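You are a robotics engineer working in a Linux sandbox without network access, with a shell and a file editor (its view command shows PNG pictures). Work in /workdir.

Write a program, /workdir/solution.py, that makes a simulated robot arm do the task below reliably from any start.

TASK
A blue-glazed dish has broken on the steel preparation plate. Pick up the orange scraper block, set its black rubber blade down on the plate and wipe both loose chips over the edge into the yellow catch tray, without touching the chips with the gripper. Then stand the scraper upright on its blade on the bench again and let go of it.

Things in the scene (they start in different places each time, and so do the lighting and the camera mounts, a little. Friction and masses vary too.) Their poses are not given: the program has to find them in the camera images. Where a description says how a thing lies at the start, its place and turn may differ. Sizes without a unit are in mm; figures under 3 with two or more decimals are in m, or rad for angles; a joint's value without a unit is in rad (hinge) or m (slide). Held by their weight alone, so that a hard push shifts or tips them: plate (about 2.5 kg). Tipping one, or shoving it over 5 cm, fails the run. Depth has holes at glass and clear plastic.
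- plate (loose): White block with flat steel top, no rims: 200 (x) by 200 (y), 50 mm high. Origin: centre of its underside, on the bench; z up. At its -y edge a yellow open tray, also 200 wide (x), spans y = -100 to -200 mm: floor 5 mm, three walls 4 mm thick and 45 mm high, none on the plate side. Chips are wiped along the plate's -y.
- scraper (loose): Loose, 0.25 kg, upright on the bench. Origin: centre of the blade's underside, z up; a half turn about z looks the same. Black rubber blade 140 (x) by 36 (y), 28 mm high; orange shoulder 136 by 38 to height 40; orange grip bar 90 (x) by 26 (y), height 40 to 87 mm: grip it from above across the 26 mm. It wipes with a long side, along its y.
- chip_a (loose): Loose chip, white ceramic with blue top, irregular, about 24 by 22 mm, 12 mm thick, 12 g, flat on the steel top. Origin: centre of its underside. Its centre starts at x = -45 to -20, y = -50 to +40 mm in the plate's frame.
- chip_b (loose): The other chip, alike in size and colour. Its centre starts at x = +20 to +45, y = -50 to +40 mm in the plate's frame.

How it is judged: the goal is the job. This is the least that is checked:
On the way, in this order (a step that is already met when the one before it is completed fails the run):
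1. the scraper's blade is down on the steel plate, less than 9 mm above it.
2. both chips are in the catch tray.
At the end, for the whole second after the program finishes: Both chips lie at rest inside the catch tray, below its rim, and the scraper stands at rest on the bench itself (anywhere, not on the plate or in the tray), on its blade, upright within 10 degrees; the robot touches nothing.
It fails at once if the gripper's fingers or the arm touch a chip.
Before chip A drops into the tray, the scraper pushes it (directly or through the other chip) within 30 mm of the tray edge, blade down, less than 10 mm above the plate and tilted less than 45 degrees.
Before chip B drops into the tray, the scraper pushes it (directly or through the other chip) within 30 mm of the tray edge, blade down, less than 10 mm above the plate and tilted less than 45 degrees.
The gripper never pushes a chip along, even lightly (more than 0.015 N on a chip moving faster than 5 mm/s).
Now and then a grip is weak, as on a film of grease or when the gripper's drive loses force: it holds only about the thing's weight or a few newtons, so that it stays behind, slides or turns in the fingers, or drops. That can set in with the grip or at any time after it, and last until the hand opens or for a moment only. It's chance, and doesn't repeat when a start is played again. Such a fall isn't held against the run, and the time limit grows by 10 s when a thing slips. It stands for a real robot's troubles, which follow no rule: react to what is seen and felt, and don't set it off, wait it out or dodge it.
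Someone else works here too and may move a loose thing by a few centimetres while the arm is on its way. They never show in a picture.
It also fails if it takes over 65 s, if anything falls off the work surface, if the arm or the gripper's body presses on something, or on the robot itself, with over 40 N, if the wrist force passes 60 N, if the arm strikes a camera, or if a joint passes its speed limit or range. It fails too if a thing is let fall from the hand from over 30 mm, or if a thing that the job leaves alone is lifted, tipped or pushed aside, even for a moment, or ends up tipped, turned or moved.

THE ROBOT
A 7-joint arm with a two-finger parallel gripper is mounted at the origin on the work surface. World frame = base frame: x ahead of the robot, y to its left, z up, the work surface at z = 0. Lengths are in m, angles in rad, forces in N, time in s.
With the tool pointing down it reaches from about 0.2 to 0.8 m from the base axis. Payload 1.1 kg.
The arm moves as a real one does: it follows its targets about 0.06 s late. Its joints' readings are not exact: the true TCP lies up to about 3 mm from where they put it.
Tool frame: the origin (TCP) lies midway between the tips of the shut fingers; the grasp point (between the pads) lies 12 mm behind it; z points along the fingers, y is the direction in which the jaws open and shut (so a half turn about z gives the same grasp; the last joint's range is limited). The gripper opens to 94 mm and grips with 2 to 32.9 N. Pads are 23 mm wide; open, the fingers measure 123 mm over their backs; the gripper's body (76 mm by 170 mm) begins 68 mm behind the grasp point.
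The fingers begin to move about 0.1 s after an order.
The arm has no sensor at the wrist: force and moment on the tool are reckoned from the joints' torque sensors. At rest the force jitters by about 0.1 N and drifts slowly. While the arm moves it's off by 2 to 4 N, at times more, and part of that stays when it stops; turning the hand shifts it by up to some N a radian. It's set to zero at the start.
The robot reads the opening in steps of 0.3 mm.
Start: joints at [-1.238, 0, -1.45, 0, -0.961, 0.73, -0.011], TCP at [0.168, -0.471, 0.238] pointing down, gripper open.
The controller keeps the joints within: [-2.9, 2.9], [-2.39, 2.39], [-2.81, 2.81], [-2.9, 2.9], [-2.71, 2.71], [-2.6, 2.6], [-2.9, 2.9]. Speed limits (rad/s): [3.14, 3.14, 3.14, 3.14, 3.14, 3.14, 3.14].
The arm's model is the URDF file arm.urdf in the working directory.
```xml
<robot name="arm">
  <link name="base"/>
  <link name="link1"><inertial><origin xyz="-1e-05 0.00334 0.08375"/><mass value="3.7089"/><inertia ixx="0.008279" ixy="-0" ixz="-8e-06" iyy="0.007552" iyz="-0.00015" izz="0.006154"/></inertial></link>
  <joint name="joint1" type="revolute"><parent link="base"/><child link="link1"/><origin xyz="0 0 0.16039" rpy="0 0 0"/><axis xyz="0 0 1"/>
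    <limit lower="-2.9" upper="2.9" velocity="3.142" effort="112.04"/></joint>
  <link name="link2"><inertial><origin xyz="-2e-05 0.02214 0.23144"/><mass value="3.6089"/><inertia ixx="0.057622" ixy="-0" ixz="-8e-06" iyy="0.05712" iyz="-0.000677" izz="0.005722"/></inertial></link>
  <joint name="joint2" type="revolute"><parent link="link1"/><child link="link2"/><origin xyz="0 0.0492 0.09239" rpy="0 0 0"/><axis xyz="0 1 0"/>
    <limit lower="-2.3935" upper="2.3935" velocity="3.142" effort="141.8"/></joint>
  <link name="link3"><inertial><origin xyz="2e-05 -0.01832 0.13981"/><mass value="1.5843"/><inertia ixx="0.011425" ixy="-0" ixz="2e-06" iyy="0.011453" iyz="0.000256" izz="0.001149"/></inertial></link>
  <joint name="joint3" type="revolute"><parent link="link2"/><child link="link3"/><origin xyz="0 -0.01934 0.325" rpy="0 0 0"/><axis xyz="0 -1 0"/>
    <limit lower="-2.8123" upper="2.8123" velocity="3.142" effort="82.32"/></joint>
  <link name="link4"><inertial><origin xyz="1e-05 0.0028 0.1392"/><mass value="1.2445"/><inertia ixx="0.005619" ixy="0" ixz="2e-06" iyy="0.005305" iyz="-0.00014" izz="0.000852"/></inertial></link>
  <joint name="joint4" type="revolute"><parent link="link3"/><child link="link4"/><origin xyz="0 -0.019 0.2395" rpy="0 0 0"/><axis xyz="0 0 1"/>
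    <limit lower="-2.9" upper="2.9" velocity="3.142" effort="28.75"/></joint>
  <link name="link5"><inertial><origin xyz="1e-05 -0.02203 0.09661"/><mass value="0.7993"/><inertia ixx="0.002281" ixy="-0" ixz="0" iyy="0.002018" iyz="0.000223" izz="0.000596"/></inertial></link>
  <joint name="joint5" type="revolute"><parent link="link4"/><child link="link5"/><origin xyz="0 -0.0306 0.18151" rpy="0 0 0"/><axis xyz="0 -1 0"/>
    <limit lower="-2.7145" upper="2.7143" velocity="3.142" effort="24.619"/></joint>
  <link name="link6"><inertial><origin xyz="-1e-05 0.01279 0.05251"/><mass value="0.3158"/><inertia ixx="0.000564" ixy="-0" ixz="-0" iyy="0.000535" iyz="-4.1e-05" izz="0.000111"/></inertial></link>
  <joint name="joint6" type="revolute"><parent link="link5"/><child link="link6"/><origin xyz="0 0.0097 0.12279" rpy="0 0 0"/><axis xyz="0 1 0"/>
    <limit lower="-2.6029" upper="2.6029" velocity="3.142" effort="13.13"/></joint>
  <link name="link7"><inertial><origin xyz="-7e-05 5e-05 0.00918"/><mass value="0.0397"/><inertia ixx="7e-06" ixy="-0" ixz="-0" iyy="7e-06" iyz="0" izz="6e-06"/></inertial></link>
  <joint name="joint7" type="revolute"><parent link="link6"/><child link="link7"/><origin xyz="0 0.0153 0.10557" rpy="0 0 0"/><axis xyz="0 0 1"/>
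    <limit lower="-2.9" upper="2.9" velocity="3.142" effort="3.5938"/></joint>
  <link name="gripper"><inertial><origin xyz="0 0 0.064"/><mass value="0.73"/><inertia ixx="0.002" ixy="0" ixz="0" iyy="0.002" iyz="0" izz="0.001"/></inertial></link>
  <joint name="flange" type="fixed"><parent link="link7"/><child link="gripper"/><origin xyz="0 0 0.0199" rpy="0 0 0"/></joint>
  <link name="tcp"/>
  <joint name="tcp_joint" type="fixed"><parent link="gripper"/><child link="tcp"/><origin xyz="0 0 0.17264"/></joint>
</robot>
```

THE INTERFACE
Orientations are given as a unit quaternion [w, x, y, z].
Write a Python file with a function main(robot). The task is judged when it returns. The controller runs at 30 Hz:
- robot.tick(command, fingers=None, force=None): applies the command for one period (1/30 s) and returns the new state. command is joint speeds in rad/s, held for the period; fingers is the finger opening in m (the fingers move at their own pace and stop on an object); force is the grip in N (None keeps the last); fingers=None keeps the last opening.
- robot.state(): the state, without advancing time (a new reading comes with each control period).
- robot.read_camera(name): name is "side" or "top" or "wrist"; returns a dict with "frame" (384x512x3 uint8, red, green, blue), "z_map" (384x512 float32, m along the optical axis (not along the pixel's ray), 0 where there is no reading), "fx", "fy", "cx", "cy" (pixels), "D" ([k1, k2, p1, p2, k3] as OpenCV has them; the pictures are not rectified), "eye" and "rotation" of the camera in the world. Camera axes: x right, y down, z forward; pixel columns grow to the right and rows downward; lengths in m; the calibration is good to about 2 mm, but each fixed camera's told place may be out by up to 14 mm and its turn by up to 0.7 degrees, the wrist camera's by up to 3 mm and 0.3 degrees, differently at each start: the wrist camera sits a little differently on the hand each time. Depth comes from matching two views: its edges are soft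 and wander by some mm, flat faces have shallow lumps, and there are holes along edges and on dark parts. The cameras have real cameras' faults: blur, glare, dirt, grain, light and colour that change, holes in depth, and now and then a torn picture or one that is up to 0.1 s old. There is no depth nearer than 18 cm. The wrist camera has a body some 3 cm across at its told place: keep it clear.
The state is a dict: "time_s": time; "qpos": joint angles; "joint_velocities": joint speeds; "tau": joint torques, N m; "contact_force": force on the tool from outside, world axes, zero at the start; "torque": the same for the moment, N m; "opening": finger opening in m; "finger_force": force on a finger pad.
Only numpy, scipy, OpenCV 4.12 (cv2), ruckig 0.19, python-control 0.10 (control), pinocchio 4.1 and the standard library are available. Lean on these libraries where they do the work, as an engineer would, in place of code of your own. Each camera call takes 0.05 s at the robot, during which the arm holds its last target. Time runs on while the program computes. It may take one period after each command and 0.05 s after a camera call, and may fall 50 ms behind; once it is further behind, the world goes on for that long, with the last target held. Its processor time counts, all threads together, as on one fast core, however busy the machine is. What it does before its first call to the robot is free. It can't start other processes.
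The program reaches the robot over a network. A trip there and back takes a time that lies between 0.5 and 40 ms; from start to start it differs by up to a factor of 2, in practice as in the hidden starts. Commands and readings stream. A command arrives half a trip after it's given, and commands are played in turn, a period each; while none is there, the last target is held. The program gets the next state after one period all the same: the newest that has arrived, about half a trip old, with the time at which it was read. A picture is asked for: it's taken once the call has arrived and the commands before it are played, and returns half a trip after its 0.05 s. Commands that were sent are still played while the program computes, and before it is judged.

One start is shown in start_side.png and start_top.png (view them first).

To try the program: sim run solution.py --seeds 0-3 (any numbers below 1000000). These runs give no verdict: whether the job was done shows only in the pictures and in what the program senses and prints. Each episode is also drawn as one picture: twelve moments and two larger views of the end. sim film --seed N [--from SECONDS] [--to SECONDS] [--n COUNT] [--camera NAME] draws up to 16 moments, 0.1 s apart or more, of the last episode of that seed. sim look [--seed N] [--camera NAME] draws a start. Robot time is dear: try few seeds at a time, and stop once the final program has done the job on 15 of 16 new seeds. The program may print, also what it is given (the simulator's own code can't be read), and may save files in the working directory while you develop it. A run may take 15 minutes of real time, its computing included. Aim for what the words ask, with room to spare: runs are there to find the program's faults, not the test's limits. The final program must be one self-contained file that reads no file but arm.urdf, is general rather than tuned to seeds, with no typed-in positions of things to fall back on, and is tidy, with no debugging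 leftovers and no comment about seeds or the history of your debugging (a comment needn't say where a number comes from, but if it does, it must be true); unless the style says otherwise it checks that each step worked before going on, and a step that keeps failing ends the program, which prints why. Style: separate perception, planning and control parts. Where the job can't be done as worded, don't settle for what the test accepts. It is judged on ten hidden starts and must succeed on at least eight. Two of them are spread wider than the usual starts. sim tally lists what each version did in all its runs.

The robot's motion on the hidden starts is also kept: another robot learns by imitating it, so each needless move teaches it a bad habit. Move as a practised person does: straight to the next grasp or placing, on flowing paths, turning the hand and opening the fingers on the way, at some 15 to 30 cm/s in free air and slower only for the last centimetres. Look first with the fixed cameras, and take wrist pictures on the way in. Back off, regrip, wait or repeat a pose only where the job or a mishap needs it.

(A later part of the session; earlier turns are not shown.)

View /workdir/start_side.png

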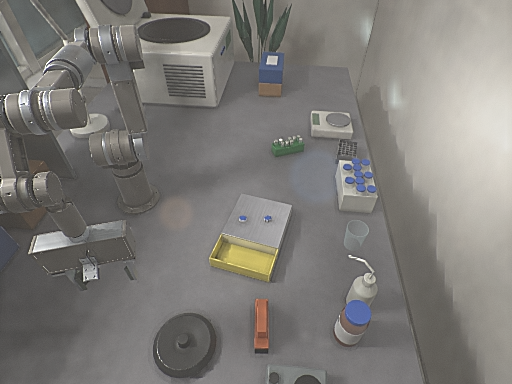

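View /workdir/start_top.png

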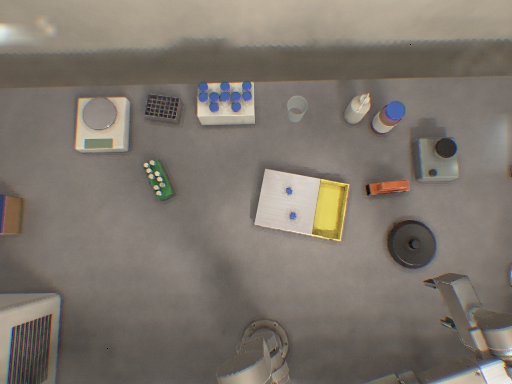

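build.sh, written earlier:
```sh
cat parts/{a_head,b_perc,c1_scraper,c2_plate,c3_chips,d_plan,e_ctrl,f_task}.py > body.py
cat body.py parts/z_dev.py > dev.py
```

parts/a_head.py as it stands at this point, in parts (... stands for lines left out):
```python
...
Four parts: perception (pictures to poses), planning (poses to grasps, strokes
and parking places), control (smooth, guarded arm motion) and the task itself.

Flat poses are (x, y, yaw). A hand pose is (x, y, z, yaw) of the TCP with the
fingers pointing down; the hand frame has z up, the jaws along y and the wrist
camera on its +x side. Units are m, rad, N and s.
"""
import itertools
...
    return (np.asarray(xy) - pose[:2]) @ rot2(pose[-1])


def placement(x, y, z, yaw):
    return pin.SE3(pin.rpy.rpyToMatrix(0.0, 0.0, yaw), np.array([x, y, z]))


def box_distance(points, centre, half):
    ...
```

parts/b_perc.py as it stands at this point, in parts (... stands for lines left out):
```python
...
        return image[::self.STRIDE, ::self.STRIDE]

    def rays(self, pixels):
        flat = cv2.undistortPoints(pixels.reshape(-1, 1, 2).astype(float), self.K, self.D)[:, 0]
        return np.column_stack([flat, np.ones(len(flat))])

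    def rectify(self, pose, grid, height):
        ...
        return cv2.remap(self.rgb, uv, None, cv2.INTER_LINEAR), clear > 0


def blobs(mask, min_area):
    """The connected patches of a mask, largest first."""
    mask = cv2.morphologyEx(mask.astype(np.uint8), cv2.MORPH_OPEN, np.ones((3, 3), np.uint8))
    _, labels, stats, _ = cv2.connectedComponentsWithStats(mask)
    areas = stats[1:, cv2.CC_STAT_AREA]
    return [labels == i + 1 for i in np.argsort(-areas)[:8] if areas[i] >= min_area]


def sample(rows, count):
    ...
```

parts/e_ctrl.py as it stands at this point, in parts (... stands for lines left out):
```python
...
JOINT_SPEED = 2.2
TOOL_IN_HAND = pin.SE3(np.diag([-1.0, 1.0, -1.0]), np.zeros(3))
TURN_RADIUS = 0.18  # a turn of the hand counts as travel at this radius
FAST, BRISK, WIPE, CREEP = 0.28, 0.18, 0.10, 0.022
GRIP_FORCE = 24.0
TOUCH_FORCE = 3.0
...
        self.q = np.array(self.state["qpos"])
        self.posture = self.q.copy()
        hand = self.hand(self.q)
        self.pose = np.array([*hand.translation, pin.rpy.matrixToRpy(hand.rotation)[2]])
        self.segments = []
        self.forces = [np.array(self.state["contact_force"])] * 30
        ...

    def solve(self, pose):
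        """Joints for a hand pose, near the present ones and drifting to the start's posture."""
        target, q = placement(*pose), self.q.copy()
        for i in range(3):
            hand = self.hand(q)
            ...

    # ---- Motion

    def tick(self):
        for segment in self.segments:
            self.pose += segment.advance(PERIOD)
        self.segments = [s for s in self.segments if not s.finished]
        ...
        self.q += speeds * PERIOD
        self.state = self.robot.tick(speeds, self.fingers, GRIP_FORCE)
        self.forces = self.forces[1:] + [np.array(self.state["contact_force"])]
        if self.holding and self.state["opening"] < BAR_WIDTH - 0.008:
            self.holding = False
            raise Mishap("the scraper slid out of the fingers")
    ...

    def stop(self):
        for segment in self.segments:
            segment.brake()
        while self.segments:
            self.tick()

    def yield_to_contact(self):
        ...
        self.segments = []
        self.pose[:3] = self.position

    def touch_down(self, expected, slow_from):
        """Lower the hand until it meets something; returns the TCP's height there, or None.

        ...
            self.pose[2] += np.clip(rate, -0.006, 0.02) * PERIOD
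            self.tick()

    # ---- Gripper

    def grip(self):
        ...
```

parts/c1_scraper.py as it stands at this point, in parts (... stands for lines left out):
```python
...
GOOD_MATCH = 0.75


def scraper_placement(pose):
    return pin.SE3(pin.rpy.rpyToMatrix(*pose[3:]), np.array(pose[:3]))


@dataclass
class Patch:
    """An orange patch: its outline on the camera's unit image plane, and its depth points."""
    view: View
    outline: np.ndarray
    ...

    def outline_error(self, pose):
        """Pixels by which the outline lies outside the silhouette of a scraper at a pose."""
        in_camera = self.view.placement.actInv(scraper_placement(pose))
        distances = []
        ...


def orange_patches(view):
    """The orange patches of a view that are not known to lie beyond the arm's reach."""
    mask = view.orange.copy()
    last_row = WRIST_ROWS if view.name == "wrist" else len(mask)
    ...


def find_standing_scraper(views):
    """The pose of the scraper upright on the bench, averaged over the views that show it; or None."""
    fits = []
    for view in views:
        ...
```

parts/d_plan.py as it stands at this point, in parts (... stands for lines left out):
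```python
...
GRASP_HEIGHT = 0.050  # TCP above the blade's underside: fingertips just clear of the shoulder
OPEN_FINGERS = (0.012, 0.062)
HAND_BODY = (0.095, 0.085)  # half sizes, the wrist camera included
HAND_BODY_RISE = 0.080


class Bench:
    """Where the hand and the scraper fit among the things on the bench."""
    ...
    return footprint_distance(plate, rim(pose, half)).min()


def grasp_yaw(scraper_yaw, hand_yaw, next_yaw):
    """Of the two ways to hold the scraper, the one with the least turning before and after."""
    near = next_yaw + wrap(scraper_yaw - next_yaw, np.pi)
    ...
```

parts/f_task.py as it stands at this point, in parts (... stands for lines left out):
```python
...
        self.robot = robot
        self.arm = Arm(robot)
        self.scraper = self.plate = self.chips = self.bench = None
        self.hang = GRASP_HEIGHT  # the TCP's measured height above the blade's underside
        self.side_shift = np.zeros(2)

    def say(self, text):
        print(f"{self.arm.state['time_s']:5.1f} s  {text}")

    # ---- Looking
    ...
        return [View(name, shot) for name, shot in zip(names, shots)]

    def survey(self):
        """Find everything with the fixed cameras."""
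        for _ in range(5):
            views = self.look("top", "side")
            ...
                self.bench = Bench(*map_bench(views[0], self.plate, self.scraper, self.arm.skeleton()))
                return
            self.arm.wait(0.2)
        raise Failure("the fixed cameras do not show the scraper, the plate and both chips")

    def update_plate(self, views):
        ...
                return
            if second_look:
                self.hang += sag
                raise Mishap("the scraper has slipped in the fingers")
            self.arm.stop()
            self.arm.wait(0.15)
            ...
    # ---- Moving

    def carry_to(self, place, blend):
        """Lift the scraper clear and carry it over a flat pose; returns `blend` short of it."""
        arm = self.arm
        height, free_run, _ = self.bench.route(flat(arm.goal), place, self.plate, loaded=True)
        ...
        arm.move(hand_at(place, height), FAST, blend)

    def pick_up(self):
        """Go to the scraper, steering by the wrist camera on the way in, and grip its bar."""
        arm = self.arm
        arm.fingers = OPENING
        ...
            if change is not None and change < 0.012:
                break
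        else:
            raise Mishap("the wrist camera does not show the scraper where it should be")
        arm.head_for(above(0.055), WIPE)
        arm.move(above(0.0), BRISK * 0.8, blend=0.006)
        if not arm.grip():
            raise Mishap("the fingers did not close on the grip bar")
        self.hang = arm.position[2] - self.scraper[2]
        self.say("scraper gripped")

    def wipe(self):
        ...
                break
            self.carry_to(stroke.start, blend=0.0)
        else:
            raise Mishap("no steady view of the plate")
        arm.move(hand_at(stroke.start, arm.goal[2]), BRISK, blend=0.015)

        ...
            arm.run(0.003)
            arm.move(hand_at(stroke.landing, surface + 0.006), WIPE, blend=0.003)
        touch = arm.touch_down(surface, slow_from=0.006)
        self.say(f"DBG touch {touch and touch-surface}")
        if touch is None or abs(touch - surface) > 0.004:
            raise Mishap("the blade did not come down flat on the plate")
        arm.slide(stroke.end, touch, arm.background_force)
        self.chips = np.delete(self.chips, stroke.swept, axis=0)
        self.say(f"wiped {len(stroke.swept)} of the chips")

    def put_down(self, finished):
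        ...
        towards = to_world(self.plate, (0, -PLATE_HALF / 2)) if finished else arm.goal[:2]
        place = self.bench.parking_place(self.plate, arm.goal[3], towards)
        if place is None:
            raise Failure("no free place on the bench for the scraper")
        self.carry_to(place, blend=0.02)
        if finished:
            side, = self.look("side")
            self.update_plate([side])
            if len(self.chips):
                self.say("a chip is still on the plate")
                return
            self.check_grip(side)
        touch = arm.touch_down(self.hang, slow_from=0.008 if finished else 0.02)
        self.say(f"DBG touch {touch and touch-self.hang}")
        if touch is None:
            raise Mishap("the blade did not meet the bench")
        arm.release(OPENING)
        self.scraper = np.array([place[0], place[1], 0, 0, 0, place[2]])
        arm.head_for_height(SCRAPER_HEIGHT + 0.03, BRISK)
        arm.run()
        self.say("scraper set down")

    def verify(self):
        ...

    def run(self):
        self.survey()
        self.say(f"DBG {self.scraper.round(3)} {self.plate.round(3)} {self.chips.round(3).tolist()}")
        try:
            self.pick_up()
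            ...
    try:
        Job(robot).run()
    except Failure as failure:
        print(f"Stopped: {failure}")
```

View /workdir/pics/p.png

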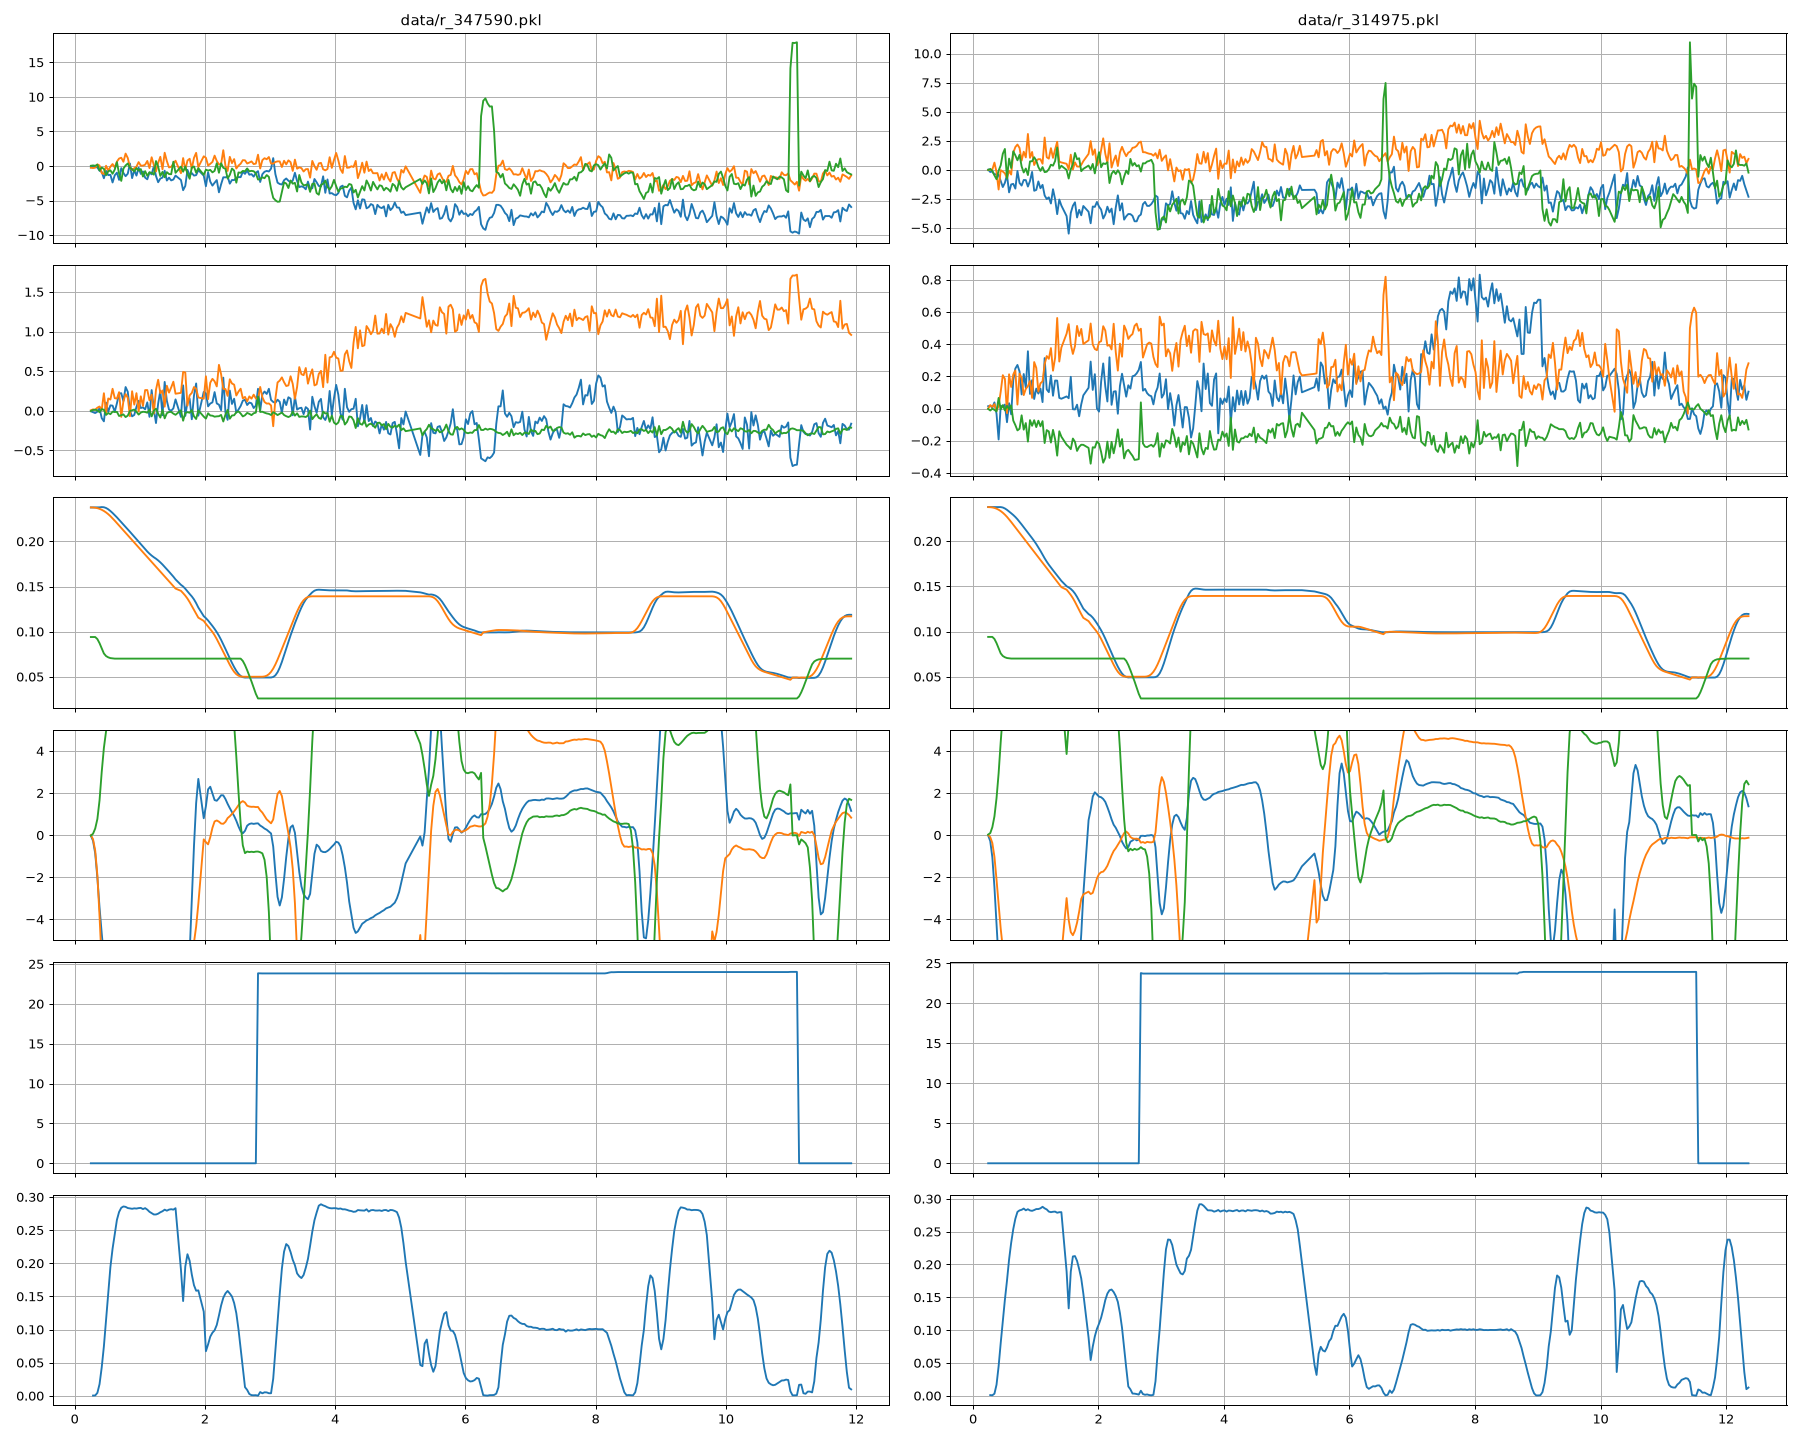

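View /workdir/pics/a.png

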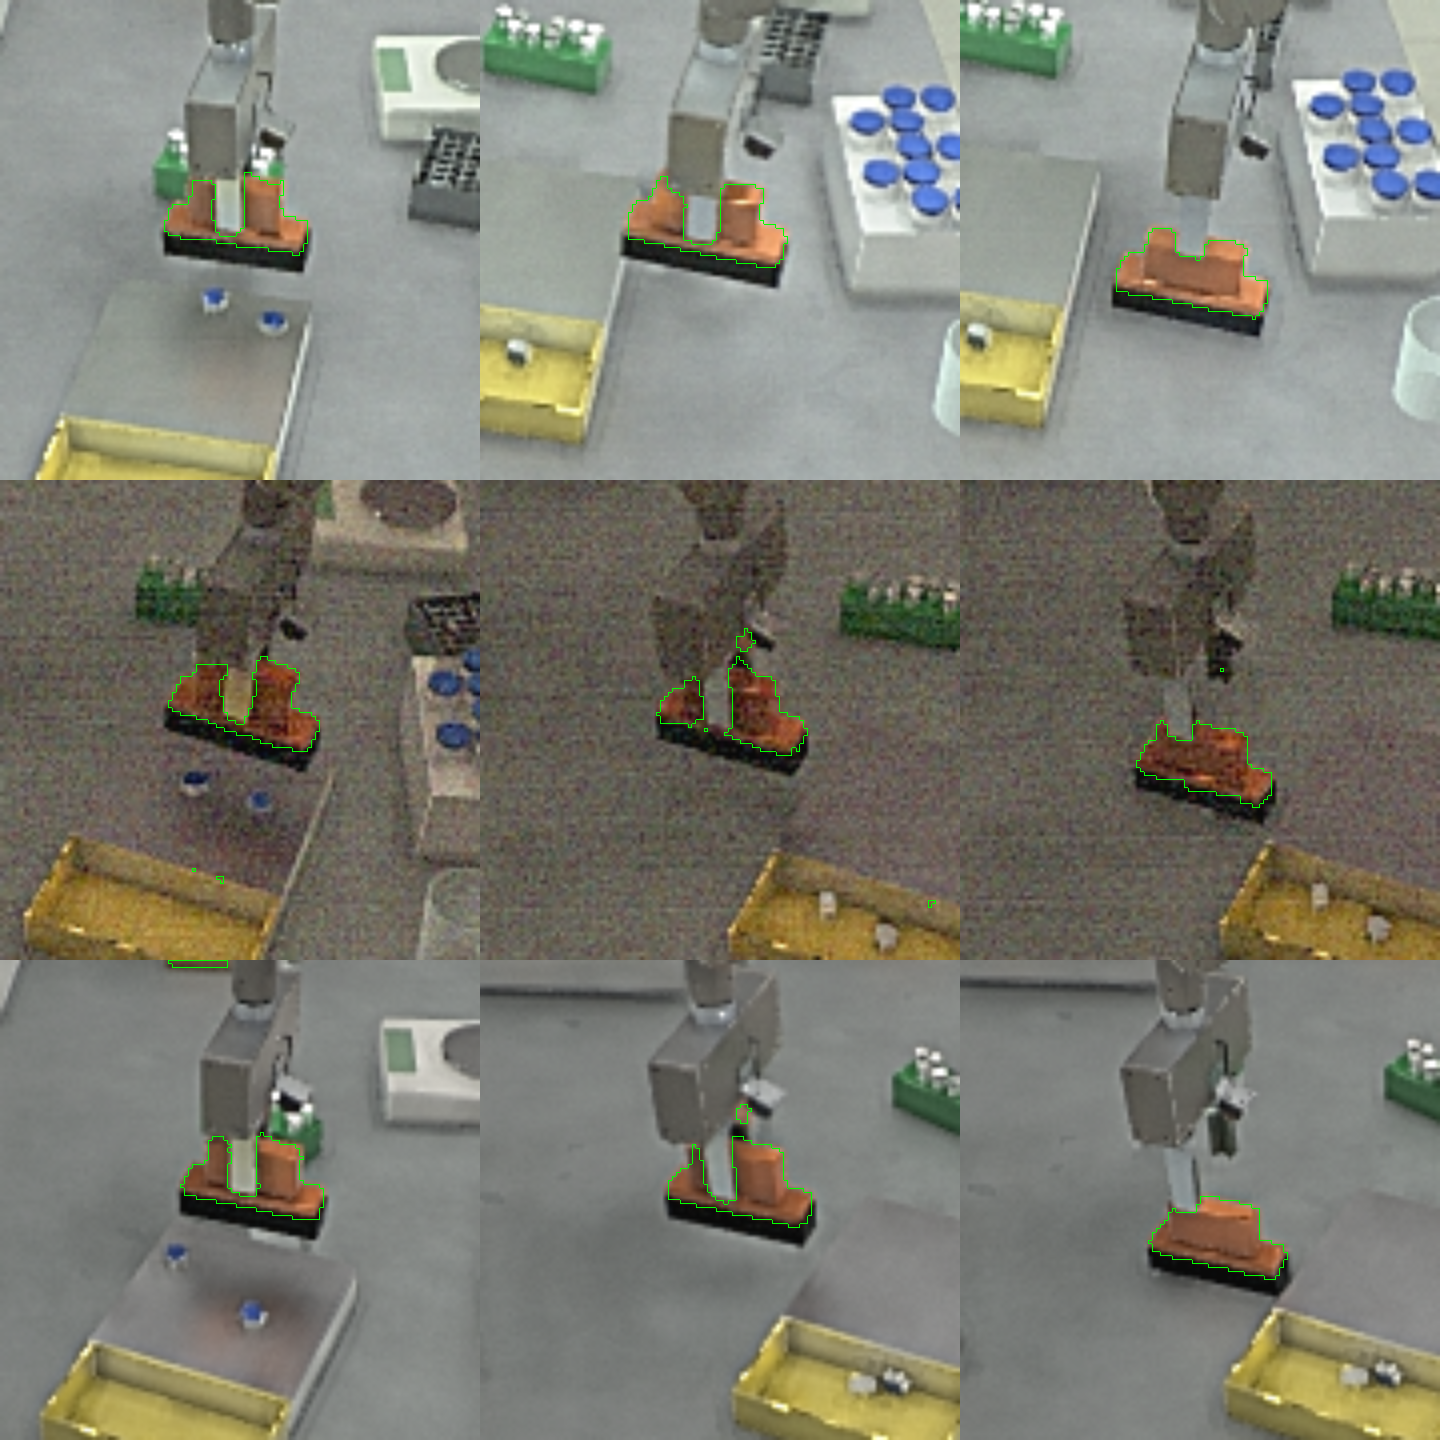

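```bash
cd /workdir; python3 - <<'E'
def sub(f,*pairs):
    s=open('parts/'+f).read()
    for a,b in pairs:
        assert a in s,(f,a)
        s=s.replace(a,b)
    open('parts/'+f,'w').write(s)
sub('a_head.py',('''def placement(x, y, z, yaw):
    return pin.SE3(pin.rpy.rpyToMatrix(0.0, 0.0, yaw), np.array([x, y, z]))
''','''def placement(pose):
    return pin.SE3(pin.rpy.rpyToMatrix(*pose[3:]), np.array(pose[:3], float))


def flat(pose):
    return np.array([pose[0], pose[1], pose[-1]])


def upright(pose, z):
    return np.array([pose[0], pose[1], z, 0.0, 0.0, pose[-1]])


def tilt(pose):
    return np.arccos(np.cos(pose[3]) * np.cos(pose[4]))
'''),('''Flat poses are (x, y, yaw). A hand pose is (x, y, z, yaw) of the TCP with the
fingers pointing down; the hand frame has z up, the jaws along y and the wrist
camera on its +x side. Units are m, rad, N and s.''','''A pose is (x, y, z, roll, pitch, yaw), a flat pose (x, y, yaw). The hand's frame
lies at the TCP with z pointing back along the fingers, the jaws along y and the
wrist camera on its +x side. Units are m, rad, N and s.'''))
sub('b_perc.py',('''def blobs(mask, min_area):
    """The connected patches of a mask, largest first."""
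    mask = cv2.morphologyEx(mask.astype(np.uint8), cv2.MORPH_OPEN, np.ones((3, 3), np.uint8))
    _, labels, stats, _ = cv2.connectedComponentsWithStats(mask)
    areas = stats[1:, cv2.CC_STAT_AREA]
    return [labels == i + 1 for i in np.argsort(-areas)[:8] if areas[i] >= min_area]
''','''def blobs(mask, min_area, bridge=1):
    """The patches of a mask, largest first; gaps narrower than `bridge` pixels do not part them."""
    mask = cv2.morphologyEx(mask.astype(np.uint8), cv2.MORPH_OPEN, np.ones((3, 3), np.uint8))
    _, labels = cv2.connectedComponents(cv2.dilate(mask, np.ones((bridge, bridge), np.uint8)))
    labels *= mask
    areas = np.bincount(labels[mask > 0])
    return [labels == i for i in np.argsort(-areas)[:8] if areas[i] >= min_area]
'''),("flat = cv2.undist","plane = cv2.undist"),("[flat, np.ones(len(flat))]","[plane, np.ones(len(plane))]"))
sub('e_ctrl.py',("placement(*pose)","placement(pose)"),
("np.array([*hand.translation, pin.rpy.matrixToRpy(hand.rotation)[2]])","np.r_[hand.translation, pin.rpy.matrixToRpy(hand.rotation)]"),
("0.10, 0.022","0.10, 0.016"))
s=open('parts/e_ctrl.py').read()
a=s.index("    def touch_down");b=s.index("    # ---- Gripper")
s=s[:a]+'''    def touch_down(self, lowest, highest):
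        """Lower the hand until it meets something; returns the TCP's height there, or None.

        It creeps through the range of heights in which contact is expected.
        """
        self.head_for_height(highest, GENTLE)
        creeping = False
        while self.segments:
            if not creeping and self.remaining < 0.004:
                self.head_for_height(lowest - 0.004, CREEP)
                creeping = True
            self.tick()
            height = self.position[2]
            limit = TOUCH_FORCE if height < highest else 2 * TOUCH_FORCE
            if self.force[2] - self.background_force[2] > limit:
                self.segments = []
                self.pose[2] = height
                return height
        return None

    def slide(self, goal, surface):
        """Slide to a flat pose on the surface just met at a TCP height, pressing on it lightly."""
        free_force = self.background_force
        self.head_for(upright(goal, self.goal[2]), WIPE, acceleration=0.4)
        self.wait(0.2)  # the force of the touch dies away as the hand gets going
        while self.segments:
            load = self.force - free_force
            if np.linalg.norm(load[:2]) > BUMP_FORCE:
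                self.yield_to_contact()
                raise Mishap("the blade was stopped")
            above = self.position[2] - surface
            rate = 0.0013 * (load[2] - WIPE_FORCE)
            if above > 0.0008:
                rate = -4.0 * above
            elif above < -0.0015:
                rate = max(rate, 0.0)
            self.pose[2] += np.clip(rate, -0.006, 0.012) * PERIOD
            self.tick()

'''+s[b:]
s=s.replace("FAST, BRISK, WIPE, CREEP = 0.28, 0.18, 0.10, 0.016","FAST, BRISK, GENTLE, WIPE, CREEP = 0.28, 0.20, 0.15, 0.10, 0.016")
open('parts/e_ctrl.py','w').write(s)
sub('d_plan.py',('''def grasp_yaw(''','''def half_turned(pose):
    """The same scraper pose, described with its ends swapped."""
    return pose * (1, 1, 1, -1, -1, 1) + (0, 0, 0, 0, 0, np.pi)


def bar_grasp(scraper, yaw, back=0.0):
    """The hand pose, near a yaw, that grips the bar from its top, or `back` short of that."""
    if abs(wrap(scraper[5] - yaw)) > np.pi / 2:
        scraper = half_turned(scraper)
    hand = np.array([0, 0, 0, np.clip(scraper[3], -MAX_HAND_ROLL, MAX_HAND_ROLL), scraper[4],
                     yaw + wrap(scraper[5] - yaw)])
    middle = placement(scraper).act(np.array([0, 0, GRASP_HEIGHT + 0.012]))
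    depth = 0.012 if tilt(scraper) == 0 else 0.006
    hand[:3] = middle + placement(hand).rotation[:, 2] * (back - depth)
    return hand


def grasp_yaw('''),("HAND_BODY_RISE = 0.080\n","HAND_BODY_RISE = 0.080\nMAX_HAND_ROLL = 0.55\n"))
E
cat > parts/c1_scraper.py <<'E'
# ---- Scraper ----------------------------------------------------------------

POSE_SCALE = np.array([0.01, 0.01, 0.01, 0.1, 0.1, 0.1])
ON_SUPPORT = [0, 1, 5]  # what is unknown of a pose at rest on a known support
WRIST_ROWS = 192        # the hand fills the wrist picture below this row
GOOD_MATCH = 0.72
HAND_BOXES = ((0.013, 0.028, -0.002, 0.080), (0.040, 0.085, 0.075, 0.150))  # holding the bar


def corners_of(boxes):
    return np.array([list(itertools.product((-a, a), (-b, b), (low, high))) for a, b, low, high in boxes])


ORANGE_CORNERS, HAND_CORNERS = corners_of(ORANGE_BOXES), corners_of(HAND_BOXES)


@dataclass
class Patch:
    """An orange patch: its outline on the camera's unit image plane, and its depth points."""
    view: View
    outline: np.ndarray
    points: np.ndarray

    def outline_error(self, pose, corners=ORANGE_CORNERS):
        """Pixels by which the outline lies outside the silhouette of boxes at a pose."""
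        in_camera = self.view.placement.actInv(placement(pose))
        distances = []
        for box in corners @ in_camera.rotation.T + in_camera.translation:
            image = box[:, :2] / np.maximum(box[:, 2:], 0.01)
            hull = image[cv2.convexHull(image.astype(np.float32), returnPoints=False)[:, 0]]
            edges = np.roll(hull, -1, axis=0) - hull
            normals = edges[:, ::-1] * (1, -1) / (np.linalg.norm(edges, axis=1)[:, None] + 1e-12)
            distances.append((self.outline @ normals.T - (hull * normals).sum(axis=1)).max(axis=1))
        return np.min(distances, axis=0) * self.view.K[0, 0]

    def shape_error(self, pose):
        """Outline and depth errors together, the latter in units of the depth's noise."""
        frame = placement(pose)
        local = (self.points - frame.translation) @ frame.rotation
        depth = np.min([box_distance(local, (0, 0, (low + high) / 2), (a, b, (high - low) / 2))
                        for a, b, low, high in ORANGE_BOXES], axis=0)
        return np.r_[self.outline_error(pose), depth / 0.003]

    def match(self, pose):
        return np.mean(np.abs(self.outline_error(pose)) < 2.0)


def orange_patches(view, bridge=1):
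    """The orange patches of a view that are not known to lie beyond the arm's reach."""
    mask = view.orange.copy()
    last_row = WRIST_ROWS if view.name == "wrist" else len(mask)
    mask[last_row:] = False
    patches = []
    for blob in blobs(mask, 60, bridge):
        points = finite(view.points[view.thin(blob)]).astype(float)
        if len(points) >= 10:
            x, y, z = np.median(points, axis=0)
            if x < 0 or np.hypot(x, y) > REACH[1] + 0.05 or not -0.01 < z < 0.3:
                continue
        elif view.name != "wrist":
            continue
        contours, _ = cv2.findContours(blob.astype(np.uint8), cv2.RETR_EXTERNAL, cv2.CHAIN_APPROX_NONE)
        pixels = np.vstack(contours)[:, 0]
        pixels = pixels[((pixels > 0) & (pixels < (mask.shape[1] - 1, last_row - 1))).all(axis=1)]
        if len(pixels) >= 30:
            patches.append(Patch(view, view.rays(sample(pixels, 160))[:, :2], sample(points, 120)))
    return patches


def fit_pose(error, guess, free):
    """Robustly minimise error(pose) over the free entries of a pose."""
    pose = np.array(guess, float)

    def residual(values):
        pose[free] = values
        return error(pose)

    for loss, width in (("soft_l1", 2.0), ("cauchy", 1.0)):
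        pose[free] = least_squares(residual, pose[free], loss=loss, f_scale=width,
                                   x_scale=POSE_SCALE[free], max_nfev=12, ftol=1e-3).x
    return pose


def long_axis(xy):
    axis = np.linalg.eigh(np.cov(xy.T))[1][:, 1]
    return np.arctan2(axis[1], axis[0])


def find_standing_scraper(views):
    """The pose of the scraper upright on the bench, averaged over the views that show it; or None."""
    fits = []
    for view in views:
        for patch in orange_patches(view):
            x, y, _ = np.median(patch.points, axis=0)
            pose = fit_pose(patch.outline_error, (x, y, 0, 0, 0, long_axis(patch.points[:, :2])),
                            ON_SUPPORT)
            length = np.ptp(to_local(pose, patch.points[:, :2])[:, 0])
            on_shape = np.mean(np.abs(patch.shape_error(pose)[len(patch.outline):]) < 4.0)
            if patch.match(pose) > GOOD_MATCH and length > BLADE_HALF_LENGTH and on_shape > 0.6:
                fits.append((patch.match(pose) * len(patch.outline), pose))
    if not fits:
        return None
    best = max(fits, key=lambda fit: fit[0])[1]
    offsets = np.array([pose - best for _, pose in fits])
    offsets[:, 5] = wrap(offsets[:, 5], np.pi)
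    return best + offsets[np.linalg.norm(offsets[:, :2], axis=1) < 0.03].mean(axis=0)


def find_fallen_scraper(view, near):
    """The pose of the scraper, however it lies, within 0.25 m of a point; or None."""
    patches = [patch for patch in orange_patches(view, bridge=7) if len(patch.points) >= 30
               and np.linalg.norm(np.median(patch.points[:, :2], axis=0) - near) < 0.25]
    if not patches:
        return None
    patch = patches[0]
    yaw = long_axis(patch.points[:, :2])
    fits = []
    for turn, roll in itertools.product((0, np.pi / 2), np.radians([0, -45, 45, -90, 90])):
        guess = np.array([0, 0, 0, roll, 0, yaw + turn])
        guess[:3] = np.median(patch.points, axis=0) - placement(guess).act(np.array([0, 0, 0.055]))
        fits.append(fit_pose(patch.shape_error, guess, [0, 1, 2, 5]))

    def cost(pose):
        return np.log1p(patch.shape_error(pose) ** 2).sum()

    pose = min((fit_pose(patch.shape_error, fit, list(range(6))) for fit in sorted(fits, key=cost)[:3]),
               key=cost)
    pose[3:] = pin.rpy.matrixToRpy(placement(pose).rotation)
    return pose if patch.match(pose) > 0.6 else None


def track_scraper(view, guess, hand=None):
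    """The scraper's pose near a guess, by its outline; or None.

    Given the pose of the hand that holds it, it may only have slid and turned between the pads.
    """
    expected = view.placement.actInv(placement(guess).act(np.array([0, 0, 0.04])))
    for patch in orange_patches(view, bridge=1 if hand is None else 13):
        if hand is not None:
            patch.outline = patch.outline[patch.outline_error(hand, HAND_CORNERS) > 2.0]
        offsets = np.linalg.norm(patch.outline - expected[:2] / expected[2], axis=1) * expected[2]
        if len(offsets) < 30 or offsets.min() > 0.1:
            continue
        pose = fit_pose(patch.outline_error, guess, ON_SUPPORT if hand is None else [0, 2, 4])
        if patch.match(pose) > GOOD_MATCH and np.linalg.norm(pose[:3] - guess[:3]) < 0.08:
            return pose
    return None


E
cat > parts/f_task.py <<'E'
# =============================================================================
# Task
# =============================================================================

OPENING = 0.070
MAX_MISHAPS = 6
MAX_STROKES = 6


class Job:
    def __init__(self, robot):
        self.robot = robot
        self.arm = Arm(robot)
        self.scraper = self.plate = self.chips = self.bench = None
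        self.hang = GRASP_HEIGHT       # the TCP's measured height above the blade's underside
        self.seated = False            # whether the held scraper is square and at that height
        self.side_shift = np.zeros(2)  # where the side camera sees things, less where they are
        self.strokes = 0

    def say(self, text):
        print(f"{self.arm.state['time_s']:5.1f} s  {text}")

    # ---- Looking

    def look(self, *names):
        shots = [self.robot.read_camera(name) for name in names]
        return [View(name, shot) for name, shot in zip(names, shots)]

    def survey(self):
        """Find everything with the fixed cameras."""
        for _ in range(5):
            views = self.look("top", "side")
            self.scraper = find_standing_scraper(views)
            sights = [(view, plate) for view in views if (plate := find_plate(view)) is not None]
            self.chips = chips_on_plate(sights)
            if self.scraper is not None and len(self.chips) == 2:
                self.plate = sights[0][1]
                self.bench = Bench(*map_bench(views[0], self.plate, self.scraper, self.arm.skeleton()))
                return
            self.arm.wait(0.2)
        raise Failure("the fixed cameras do not show the scraper, the plate and both chips")

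    def update_plate(self, views):
        """Bring the plate's pose and its chips up to date; returns the (view, plate) pairs used."""
        sights = []
        for view in views:
            plate = fit_plate(view, self.plate)
            if plate is None and view.name != "wrist":
                plate = find_plate(view)
            if plate is not None:
                sights.append((view, plate))
        poses = {view.name: plate for view, plate in sights}
        if "wrist" in poses:
            self.plate = poses["wrist"]
            if "side" in poses:
                self.side_shift = (poses["side"] - self.plate)[:2]
        elif "side" in poses:
            self.plate = poses["side"] - (*self.side_shift, 0)
        self.chips = chips_on_plate(sights, self.chips)
        return sights

    def sag(self, side):
        """How much lower than at the grip the held blade hangs, as far as the side view shows."""
        hand = upright(self.arm.pose, 0)
        hand[:3] = self.arm.position + (*self.side_shift, 0)
        meant = upright(hand, hand[2] - self.hang)
        seen = track_scraper(side, meant, hand)
        self.say(f"DBG grip {None if seen is None else np.round(seen-meant,4)}")
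        return 0.0 if seen is None else meant[2] - seen[2] + BLADE_HALF_LENGTH * abs(np.sin(seen[4]))

    def check_grip(self, side):
        if self.sag(side) > 0.010:
            self.arm.stop()  # a picture taken on the move may be late, so look again at rest
            self.arm.wait(0.1)
            sag = self.sag(*self.look("side"))
            if sag > 0.010:
                self.hang += sag
                raise Mishap("the scraper has slipped in the fingers")

    def support_under(self, pose):
        """Height of the level surface on which a scraper at about this pose stands; or None."""
        x, y = to_local(self.plate, pose[:2])
        height = 0.0
        if footprint_distance(self.plate, pose[:2]) < 0.005:
            height = PLATE_TOP if y > -PLATE_HALF - 0.01 else TRAY_FLOOR
        return height if tilt(pose) < 0.14 and abs(pose[2] - height) < 0.009 else None

    def find_scraper_again(self):
        """Open the hand, raise it clear and see where and how the scraper has come to rest."""
        arm = self.arm
        near = arm.goal[:2]
        arm.release(OPENING)
        arm.move(upright(arm.goal, max(arm.goal[2], PLATE_TOP + SCRAPER_HEIGHT + 0.02)), BRISK)
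        views = self.look("side", "top")
        self.update_plate(views)
        pose = find_fallen_scraper(views[0], near)
        if pose is not None:
            pose[:2] -= self.side_shift
        else:
            pose = find_fallen_scraper(views[1], near)
        self.say(f"DBG fallen {None if pose is None else pose.round(3)}")
        if pose is None or self.support_under(pose) is None:
            near = near if pose is None else pose[:2]
            arm.move(overview(near, arm.goal[5]), FAST)
            arm.wait(0.1)
            pose = find_fallen_scraper(*self.look("wrist"), near)
            self.say(f"DBG fallen wrist {None if pose is None else pose.round(3)}")
        if pose is None:
            raise Mishap("the scraper is not in sight")
        support = self.support_under(pose)
        self.scraper = pose if support is None else upright(pose, support)

    # ---- Handling

    def carry_to(self, place, blend):
        """Lift the scraper clear and carry it over a flat pose; returns `blend` short of it."""
        arm = self.arm
        height, free_run, _ = self.bench.route(flat(arm.goal), place, self.plate, loaded=True)
        height += self.hang - GRASP_HEIGHT + (0.0 if self.seated else 0.015)
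        lift = height - arm.goal[2]
        if lift > 0:
            arm.head_for_height(height, BRISK)
            arm.run(np.clip(lift - 0.04, 0.015, 0.025 + 0.5 * free_run))
        arm.move(upright(place, height), FAST, blend)

    def track(self):
        """Update the scraper's pose from the wrist camera; returns by how much, or None if unseen."""
        seen = track_scraper(*self.look("wrist"), self.scraper)
        self.say(f"DBG seen {None if seen is None else np.round(seen-self.scraper,4)}")
        if seen is None:
            return None
        change, self.scraper = seen - self.scraper, seen
        return max(np.linalg.norm(change[:2]), 0.05 * abs(change[5]))

    def pick_up(self):
        """Go to the scraper, steering by the wrist camera on the way in, and grip its bar."""
        arm = self.arm
        arm.fingers = OPENING
        yaw = grasp_yaw(self.scraper[5], arm.goal[5], self.plate[2])
        hover = bar_grasp(self.scraper, yaw, back=0.085)
        hover[2] = max(hover[2], self.bench.route(flat(arm.goal), flat(hover), self.plate, loaded=False)[0])
        if np.linalg.norm(hover[:2] - arm.goal[:2]) > 0.02 or abs(hover[5] - arm.goal[5]) > 0.2:
            arm.move(hover, FAST, blend=0.05)
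            self.track()
        for _ in range(3):
            arm.move(bar_grasp(self.scraper, yaw, back=0.055), BRISK, blend=0.012)
            change = self.track()
            if change is not None and change < 0.012:
                break
        else:
            raise Mishap("the wrist camera does not show the scraper where it should be")
        arm.head_for(bar_grasp(self.scraper, yaw, back=0.055), GENTLE)
        arm.move(bar_grasp(self.scraper, yaw), GENTLE, blend=0.006)
        if not arm.grip():
            raise Mishap("the fingers did not close on the grip bar")
        self.seated = tilt(self.scraper) == 0
        self.hang = arm.position[2] - self.scraper[2] if self.seated else GRASP_HEIGHT + 0.015
        self.say("scraper gripped")

    def wipe(self):
        """Carry the scraper behind the chips, set it down there and make one stroke."""
        arm = self.arm
        self.strokes += 1
        if self.strokes > MAX_STROKES:
            raise Failure("chips stay on the plate, stroke after stroke")
        stroke = plan_stroke(self.chips, self.plate, self.bench)
        for _ in range(4):
            self.carry_to(stroke.start, blend=0.012)
            views = self.look("wrist", "side")
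            sights = self.update_plate(views)
            self.check_grip(views[1])
            if not len(self.chips):
                return
            stroke = plan_stroke(self.chips, self.plate, self.bench)
            self.say(f"DBG plate {self.plate.round(4)} chips {self.chips.round(3).tolist()} off {np.linalg.norm(stroke.start[:2] - arm.goal[:2]):.4f} {len(sights)} turn {stroke.start[2]-self.plate[2]:.2f} {stroke.swept}")
            if sights and np.linalg.norm(stroke.start[:2] - arm.goal[:2]) < 0.06:
                break
        else:
            raise Mishap("no steady view of the plate")
        arm.move(upright(stroke.start, arm.goal[2]), BRISK, blend=0.015)

        surface = PLATE_TOP + self.hang
        if not np.allclose(stroke.start, stroke.landing):
            arm.move(upright(stroke.start, surface + 0.006), GENTLE, blend=0.003)
            arm.move(upright(stroke.landing, surface + 0.006), WIPE, blend=0.003)
        touch = arm.touch_down(surface - 0.003, surface + 0.004)
        self.say(f"DBG touch {touch and touch-surface}")
        if touch is None or abs(touch - surface) > 0.0035:
            self.hang = max(self.hang, (touch or 0) - PLATE_TOP)
            raise Mishap("the blade did not come down flat on the plate")
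        arm.slide(stroke.end, touch)
        self.chips = np.delete(self.chips, stroke.swept, axis=0)
        self.say(f"wiped {len(stroke.swept)} of the chips")

    def put_down(self):
        """Stand the scraper on the bench and let go, unless a chip turns out to need another stroke."""
        arm = self.arm
        towards = to_world(self.plate, (0, -PLATE_HALF / 2)) if self.seated else arm.goal[:2]
        place = self.bench.parking_place(self.plate, arm.goal[5], towards)
        if place is None:
            raise Failure("no free place on the bench for the scraper")
        self.carry_to(place, blend=0.02)
        if self.seated:
            side, = self.look("side")
            self.update_plate([side])
            self.check_grip(side)
            if len(self.chips):
                self.say("a chip is still on the plate")
                return
            touch = arm.touch_down(GRASP_HEIGHT - 0.012, self.hang + 0.004)
        else:
            touch = arm.touch_down(GRASP_HEIGHT - 0.012, self.hang + 0.012)
        self.say(f"DBG touch {touch and touch-self.hang}")
        if touch is None:
            raise Mishap("the blade did not meet the bench")
        arm.release(OPENING)
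        self.scraper = upright(place, 0.0)
        arm.move(upright(place, max(SCRAPER_HEIGHT + 0.025, touch + 0.01)), BRISK)
        self.say("scraper set down")

    def finished(self):
        """Check the end state in fresh pictures; False if there is still something to do."""
        views = self.look("side", "top")
        sights = self.update_plate(views)
        if len(self.chips):
            return False
        if track_scraper(*self.look("wrist"), self.scraper) is None and find_standing_scraper(views) is None:
            raise Mishap("the scraper does not stand on the bench")
        in_tray = len(chips_in_tray(sights))
        self.say(f"the plate is clear, the scraper stands on the bench; chips seen in the tray: {in_tray}")
        return True

    def step(self):
        """Do the next thing that the job needs; True once it is done."""
        if self.arm.holding:
            if self.seated and len(self.chips):
                self.wipe()
            else:
                self.put_down()
        elif self.scraper is None:
            self.find_scraper_again()
        elif tilt(self.scraper) > 1.1:
            raise Failure("the scraper lies on its side")
        elif len(self.chips) or self.scraper[2:5].any():
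            self.pick_up()
        else:
            return self.finished()
        return False

    def run(self):
        self.survey()
        self.say(f"DBG {self.scraper.round(3)} {self.plate.round(3)} {self.chips.round(3).tolist()}")
        mishaps = 0
        while True:
            try:
                if self.step():
                    return
            except Mishap as mishap:
                self.say(mishap)
                self.arm.stop()
                self.scraper, self.seated = None, False
                mishaps += 1
                if mishaps > MAX_MISHAPS:
                    raise Failure(f"too many mishaps, the last: {mishap}") from mishap


def main(robot):
    try:
        Job(robot).run()
    except Failure as failure:
        print(f"Stopped: {failure}")
E
python3 - <<'E'
s=open('/workdir/parts/d_plan.py').read()
s=s.replace('def grasp_yaw(','''def overview(point, yaw):
    """A hand pose from which the wrist camera sees all of a scraper lying at a point."""
    return upright((*(point - rot2(yaw) @ (0.08, 0)), yaw), 0.21)


def grasp_yaw(''')
open('/workdir/parts/d_plan.py','w').write(s)
s=open('/workdir/parts/e_ctrl.py').read()
s=s.replace('''    def tick(self):
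        for segment in self.segments:''','''    def tick(self, watch_grip=True):
        for segment in self.segments:''').replace('''        if self.holding and self.state["opening"] < BAR_WIDTH - 0.008:''','''        if watch_grip and self.holding and self.state["opening"] < BAR_WIDTH - 0.008:''').replace('''            segment.brake()
        while self.segments:
            self.tick()''','''            segment.brake()
        while self.segments:
            self.tick(watch_grip=False)''')
open('/workdir/parts/e_ctrl.py','w').write(s)
E
cat > inj.py <<'E'
import sys
# usage: inj.py name kind phase delay duration ; kind: drop | weak ; phase: grip | wiped
name,kind,phase,delay,dur=sys.argv[1:6]
open(f'{name}.py','w').write(open('dev.py').read()+f'''
TAG="{name}"
_S=dict(t0=None,over=False)
def INJECT(j,f,force):
    t=j.arm.state['time_s']
    if _S['t0'] is None and j.arm.holding and ("{phase}"=="grip" or len(j.chips)==0): _S['t0']=t+{delay}
    if _S['t0'] is not None and t>=_S['t0'] and not _S['over']:
        if t>_S['t0']+{dur} or (f and f>0): _S['over']=True
        else: return (0.029,force) if "{kind}"=="drop" else (f,2.0)
    return f,force
''')
E
bash build.sh
python3 inj.py iA drop grip 0.9 0.2; python3 inj.py iB drop grip 1.4 0.2;python3 inj.py iC drop grip 1.9 0.2; python3 inj.py iD weak grip 0.0 99
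sim run iA.py --seeds 7; sim run iB.py --seeds 7;sim run iC.py --seeds 0; sim run iD.py --seeds 4
```

```text
seed 7: ran (17.54 s, 0.37 s of it while the program computed)
  peaks (forces smoothed over 0.04 s; joint_speed as a share of its limit): {'wrist_N': 7.21, 'joint_speed': 0.31}
  printed:
      0.0 s  DBG [ 0.45  -0.363  0.     0.     0.    -2.754] [ 0.455  0.059 -0.186] [[0.067, 0.054], [0.006, 0.076]]
      1.4 s  DBG seen [ 0.0033  0.0018  0.      0.      0.     -0.0258]
      1.7 s  DBG seen [ 0.0004 -0.0006  0.      0.      0.     -0.0016]
      2.7 s  scraper gripped
      4.0 s  the scraper slid out of the fingers
      5.0 s  DBG fallen [ 0.502 -0.217 -0.001  0.028 -0.009  0.054]
      5.7 s  DBG seen [ 0.0022 -0.0017  0.      0.      0.     -0.0248]
      6.0 s  DBG seen [ 0.0004 -0.0008  0.      0.      0.      0.0055]
      7.0 s  scraper gripped
      9.0 s  DBG grip [-0.0016  0.      0.0039  0.      0.0052  0.    ]
      9.0 s  DBG plate [ 0.4636  0.0602 -0.1924] chips [[0.069, 0.053], [0.009, 0.074]] off 0.0153 2 turn -0.04 [0, 1]
     10.4 s  DBG touch -0.0003209752680709138
     12.7 s  wiped 2 of the chips
     13.9 s  DBG grip [ 0.0003  0.     -0.0004  0.      0.0009  0.    ]
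     15.2 s  DBG touch -0.00020592547246933712
     16.1 s  scraper set down
     16.1 s  the plate is clear, the scraper stands on the bench; chips seen in the tray: 2
    314975
seed 7 drawn, picture: /workdir/pics/film_18_7.png
1 run
seed 7: ran (24.28 s, 0.64 s of it while the program computed)
  peaks (forces smoothed over 0.04 s; joint_speed as a share of its limit): {'wrist_N': 7.27, 'joint_speed': 0.34}
  printed:
      0.0 s  DBG [ 0.45  -0.363  0.     0.     0.    -2.754] [ 0.455  0.059 -0.186] [[0.067, 0.054], [0.006, 0.076]]
      1.4 s  DBG seen [ 0.0033  0.0018  0.      0.      0.     -0.0258]
      1.7 s  DBG seen [ 0.0004 -0.0006  0.      0.      0.     -0.0016]
      2.7 s  scraper gripped
      4.5 s  the scraper slid out of the fingers
      5.5 s  DBG fallen [ 0.477 -0.091  0.024  0.021  0.346  3.096]
      6.9 s  DBG fallen wrist [ 0.481 -0.091  0.028 -0.015  0.329  3.07 ]
      7.4 s  DBG seen [ 0.0004 -0.0002  0.      0.      0.      0.0022]
      7.8 s  DBG seen [ 0.0001  0.0012  0.      0.      0.     -0.0295]
      8.7 s  scraper gripped
     12.1 s  DBG touch -0.008942890913156115
     13.0 s  scraper set down
     13.0 s  DBG seen [ 0.0011 -0.0009  0.      0.      0.      0.005 ]
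     13.9 s  scraper gripped
     15.9 s  DBG grip [-0.0036  0.      0.0036  0.      0.0122  0.    ]
     15.9 s  DBG plate [ 0.4632  0.0603 -0.1875] chips [[0.069, 0.053], [0.008, 0.074]] off 0.0050 2 turn -0.04 [0, 1]
     17.1 s  DBG touch -0.0004159069498298612
     19.5 s  wiped 2 of the chips
     20.7 s  DBG grip [ 0.0002  0.     -0.0008  0.      0.004   0.    ]
     22.0 s  DBG touch -0.00022465841852634116
     22.8 s  scraper set down
     22.8 s  the plate is clear, the scraper stands on the bench; chips seen in the tray: 2
    314975
seed 7 drawn, picture: /workdir/pics/film_19_7.png
1 run
seed 0: ran (17.44 s, 0.53 s of it while the program computed)
  peaks (forces smoothed over 0.04 s; joint_speed as a share of its limit): {'wrist_N': 26.01, 'joint_speed': 0.24}
  printed:
      0.0 s  DBG [ 0.427 -0.248  0.     0.     0.     2.097] [ 0.523  0.101 -0.353] [[0.03, -0.017], [-0.072, 0.037]]
      1.5 s  DBG seen [-0.0081  0.0028  0.      0.      0.     -0.0115]
      1.9 s  DBG seen [-0.     -0.0004  0.      0.      0.      0.0214]
      2.8 s  scraper gripped
      5.1 s  DBG grip None
      5.1 s  DBG plate [ 0.5078  0.1039 -0.3435] chips [[0.031, -0.017]] off 0.0761 2 turn 0.00 [0]
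      5.3 s  the scraper slid out of the fingers
      5.8 s  bumped into something
      5.8 s  bumped into something
      6.2 s  DBG fallen [ 0.515  0.142  0.055  0.067 -0.07   2.746]
      6.8 s  DBG seen [ 0.0003 -0.004   0.      0.      0.      0.1001]
      7.1 s  DBG seen [ 0.0003  0.0029  0.      0.      0.     -0.0499]
      8.1 s  scraper gripped
      8.9 s  DBG grip [-0.004   0.      0.0114  0.      0.1196  0.    ]
      8.9 s  DBG plate [ 0.5102  0.101  -0.3654] chips [[0.028, -0.015], [-0.076, 0.046]] off 0.0170 2 turn 0.09 [0, 1]
     10.2 s  DBG touch -0.00042093534577711256
     12.4 s  wiped 2 of the chips
     13.7 s  DBG grip [0.0087 0.     0.0007 0.     0.0522 0.    ]
     15.0 s  DBG touch -0.0030315799919515968
     15.9 s  scraper set down
     15.9 s  the plate is clear, the scraper stands on the bench; chips seen in the tray: 2
    347590
seed 0 drawn, picture: /workdir/pics/film_20_0.png
1 run
seed 4: ran (14.38 s, 1.14 s of it while the program computed)
  peaks (forces smoothed over 0.04 s; joint_speed as a share of its limit): {'wrist_N': 14.02, 'joint_speed': 0.37}
  printed:
      0.0 s  DBG [ 0.568 -0.291  0.     0.     0.     1.458] [ 0.576  0.041 -0.306] [[0.051, -0.002], [-0.015, 0.001]]
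      1.9 s  DBG seen [-0.0011 -0.0007  0.      0.      0.      0.0355]
      2.2 s  DBG seen [ 0.0032  0.0002  0.      0.      0.     -0.0296]
      3.2 s  scraper gripped
      5.1 s  DBG grip [-0.0025  0.      0.0056  0.     -0.004   0.    ]
      5.1 s  DBG plate [ 0.5771  0.0393 -0.2912] chips [[0.052, -0.002], [-0.012, 0.001]] off 0.0046 2 turn 0.00 [0, 1]
      6.2 s  DBG touch 0.000524366032193066
      7.2 s  the scraper slid out of the fingers
      8.3 s  DBG fallen [ 0.595  0.069  0.094  1.914 -0.062  0.072]
      9.7 s  DBG fallen wrist [ 0.601  0.023  0.048 -0.054  0.14  -3.141]
     10.4 s  DBG seen None
     10.8 s  DBG seen None
     10.8 s  DBG seen None
     10.8 s  DBG seen None
     10.8 s  the wrist camera does not show the scraper where it should be
     11.6 s  DBG fallen [ 0.599  0.072  0.092 -1.881  0.098 -3.136]
     12.8 s  DBG fallen wrist [ 0.596  0.074  0.087 -1.813  0.094 -3.12 ]
    Stopped the scraper lies on its side
    322887
seed 4 drawn, picture: /workdir/pics/film_21_4.png
1 run
```

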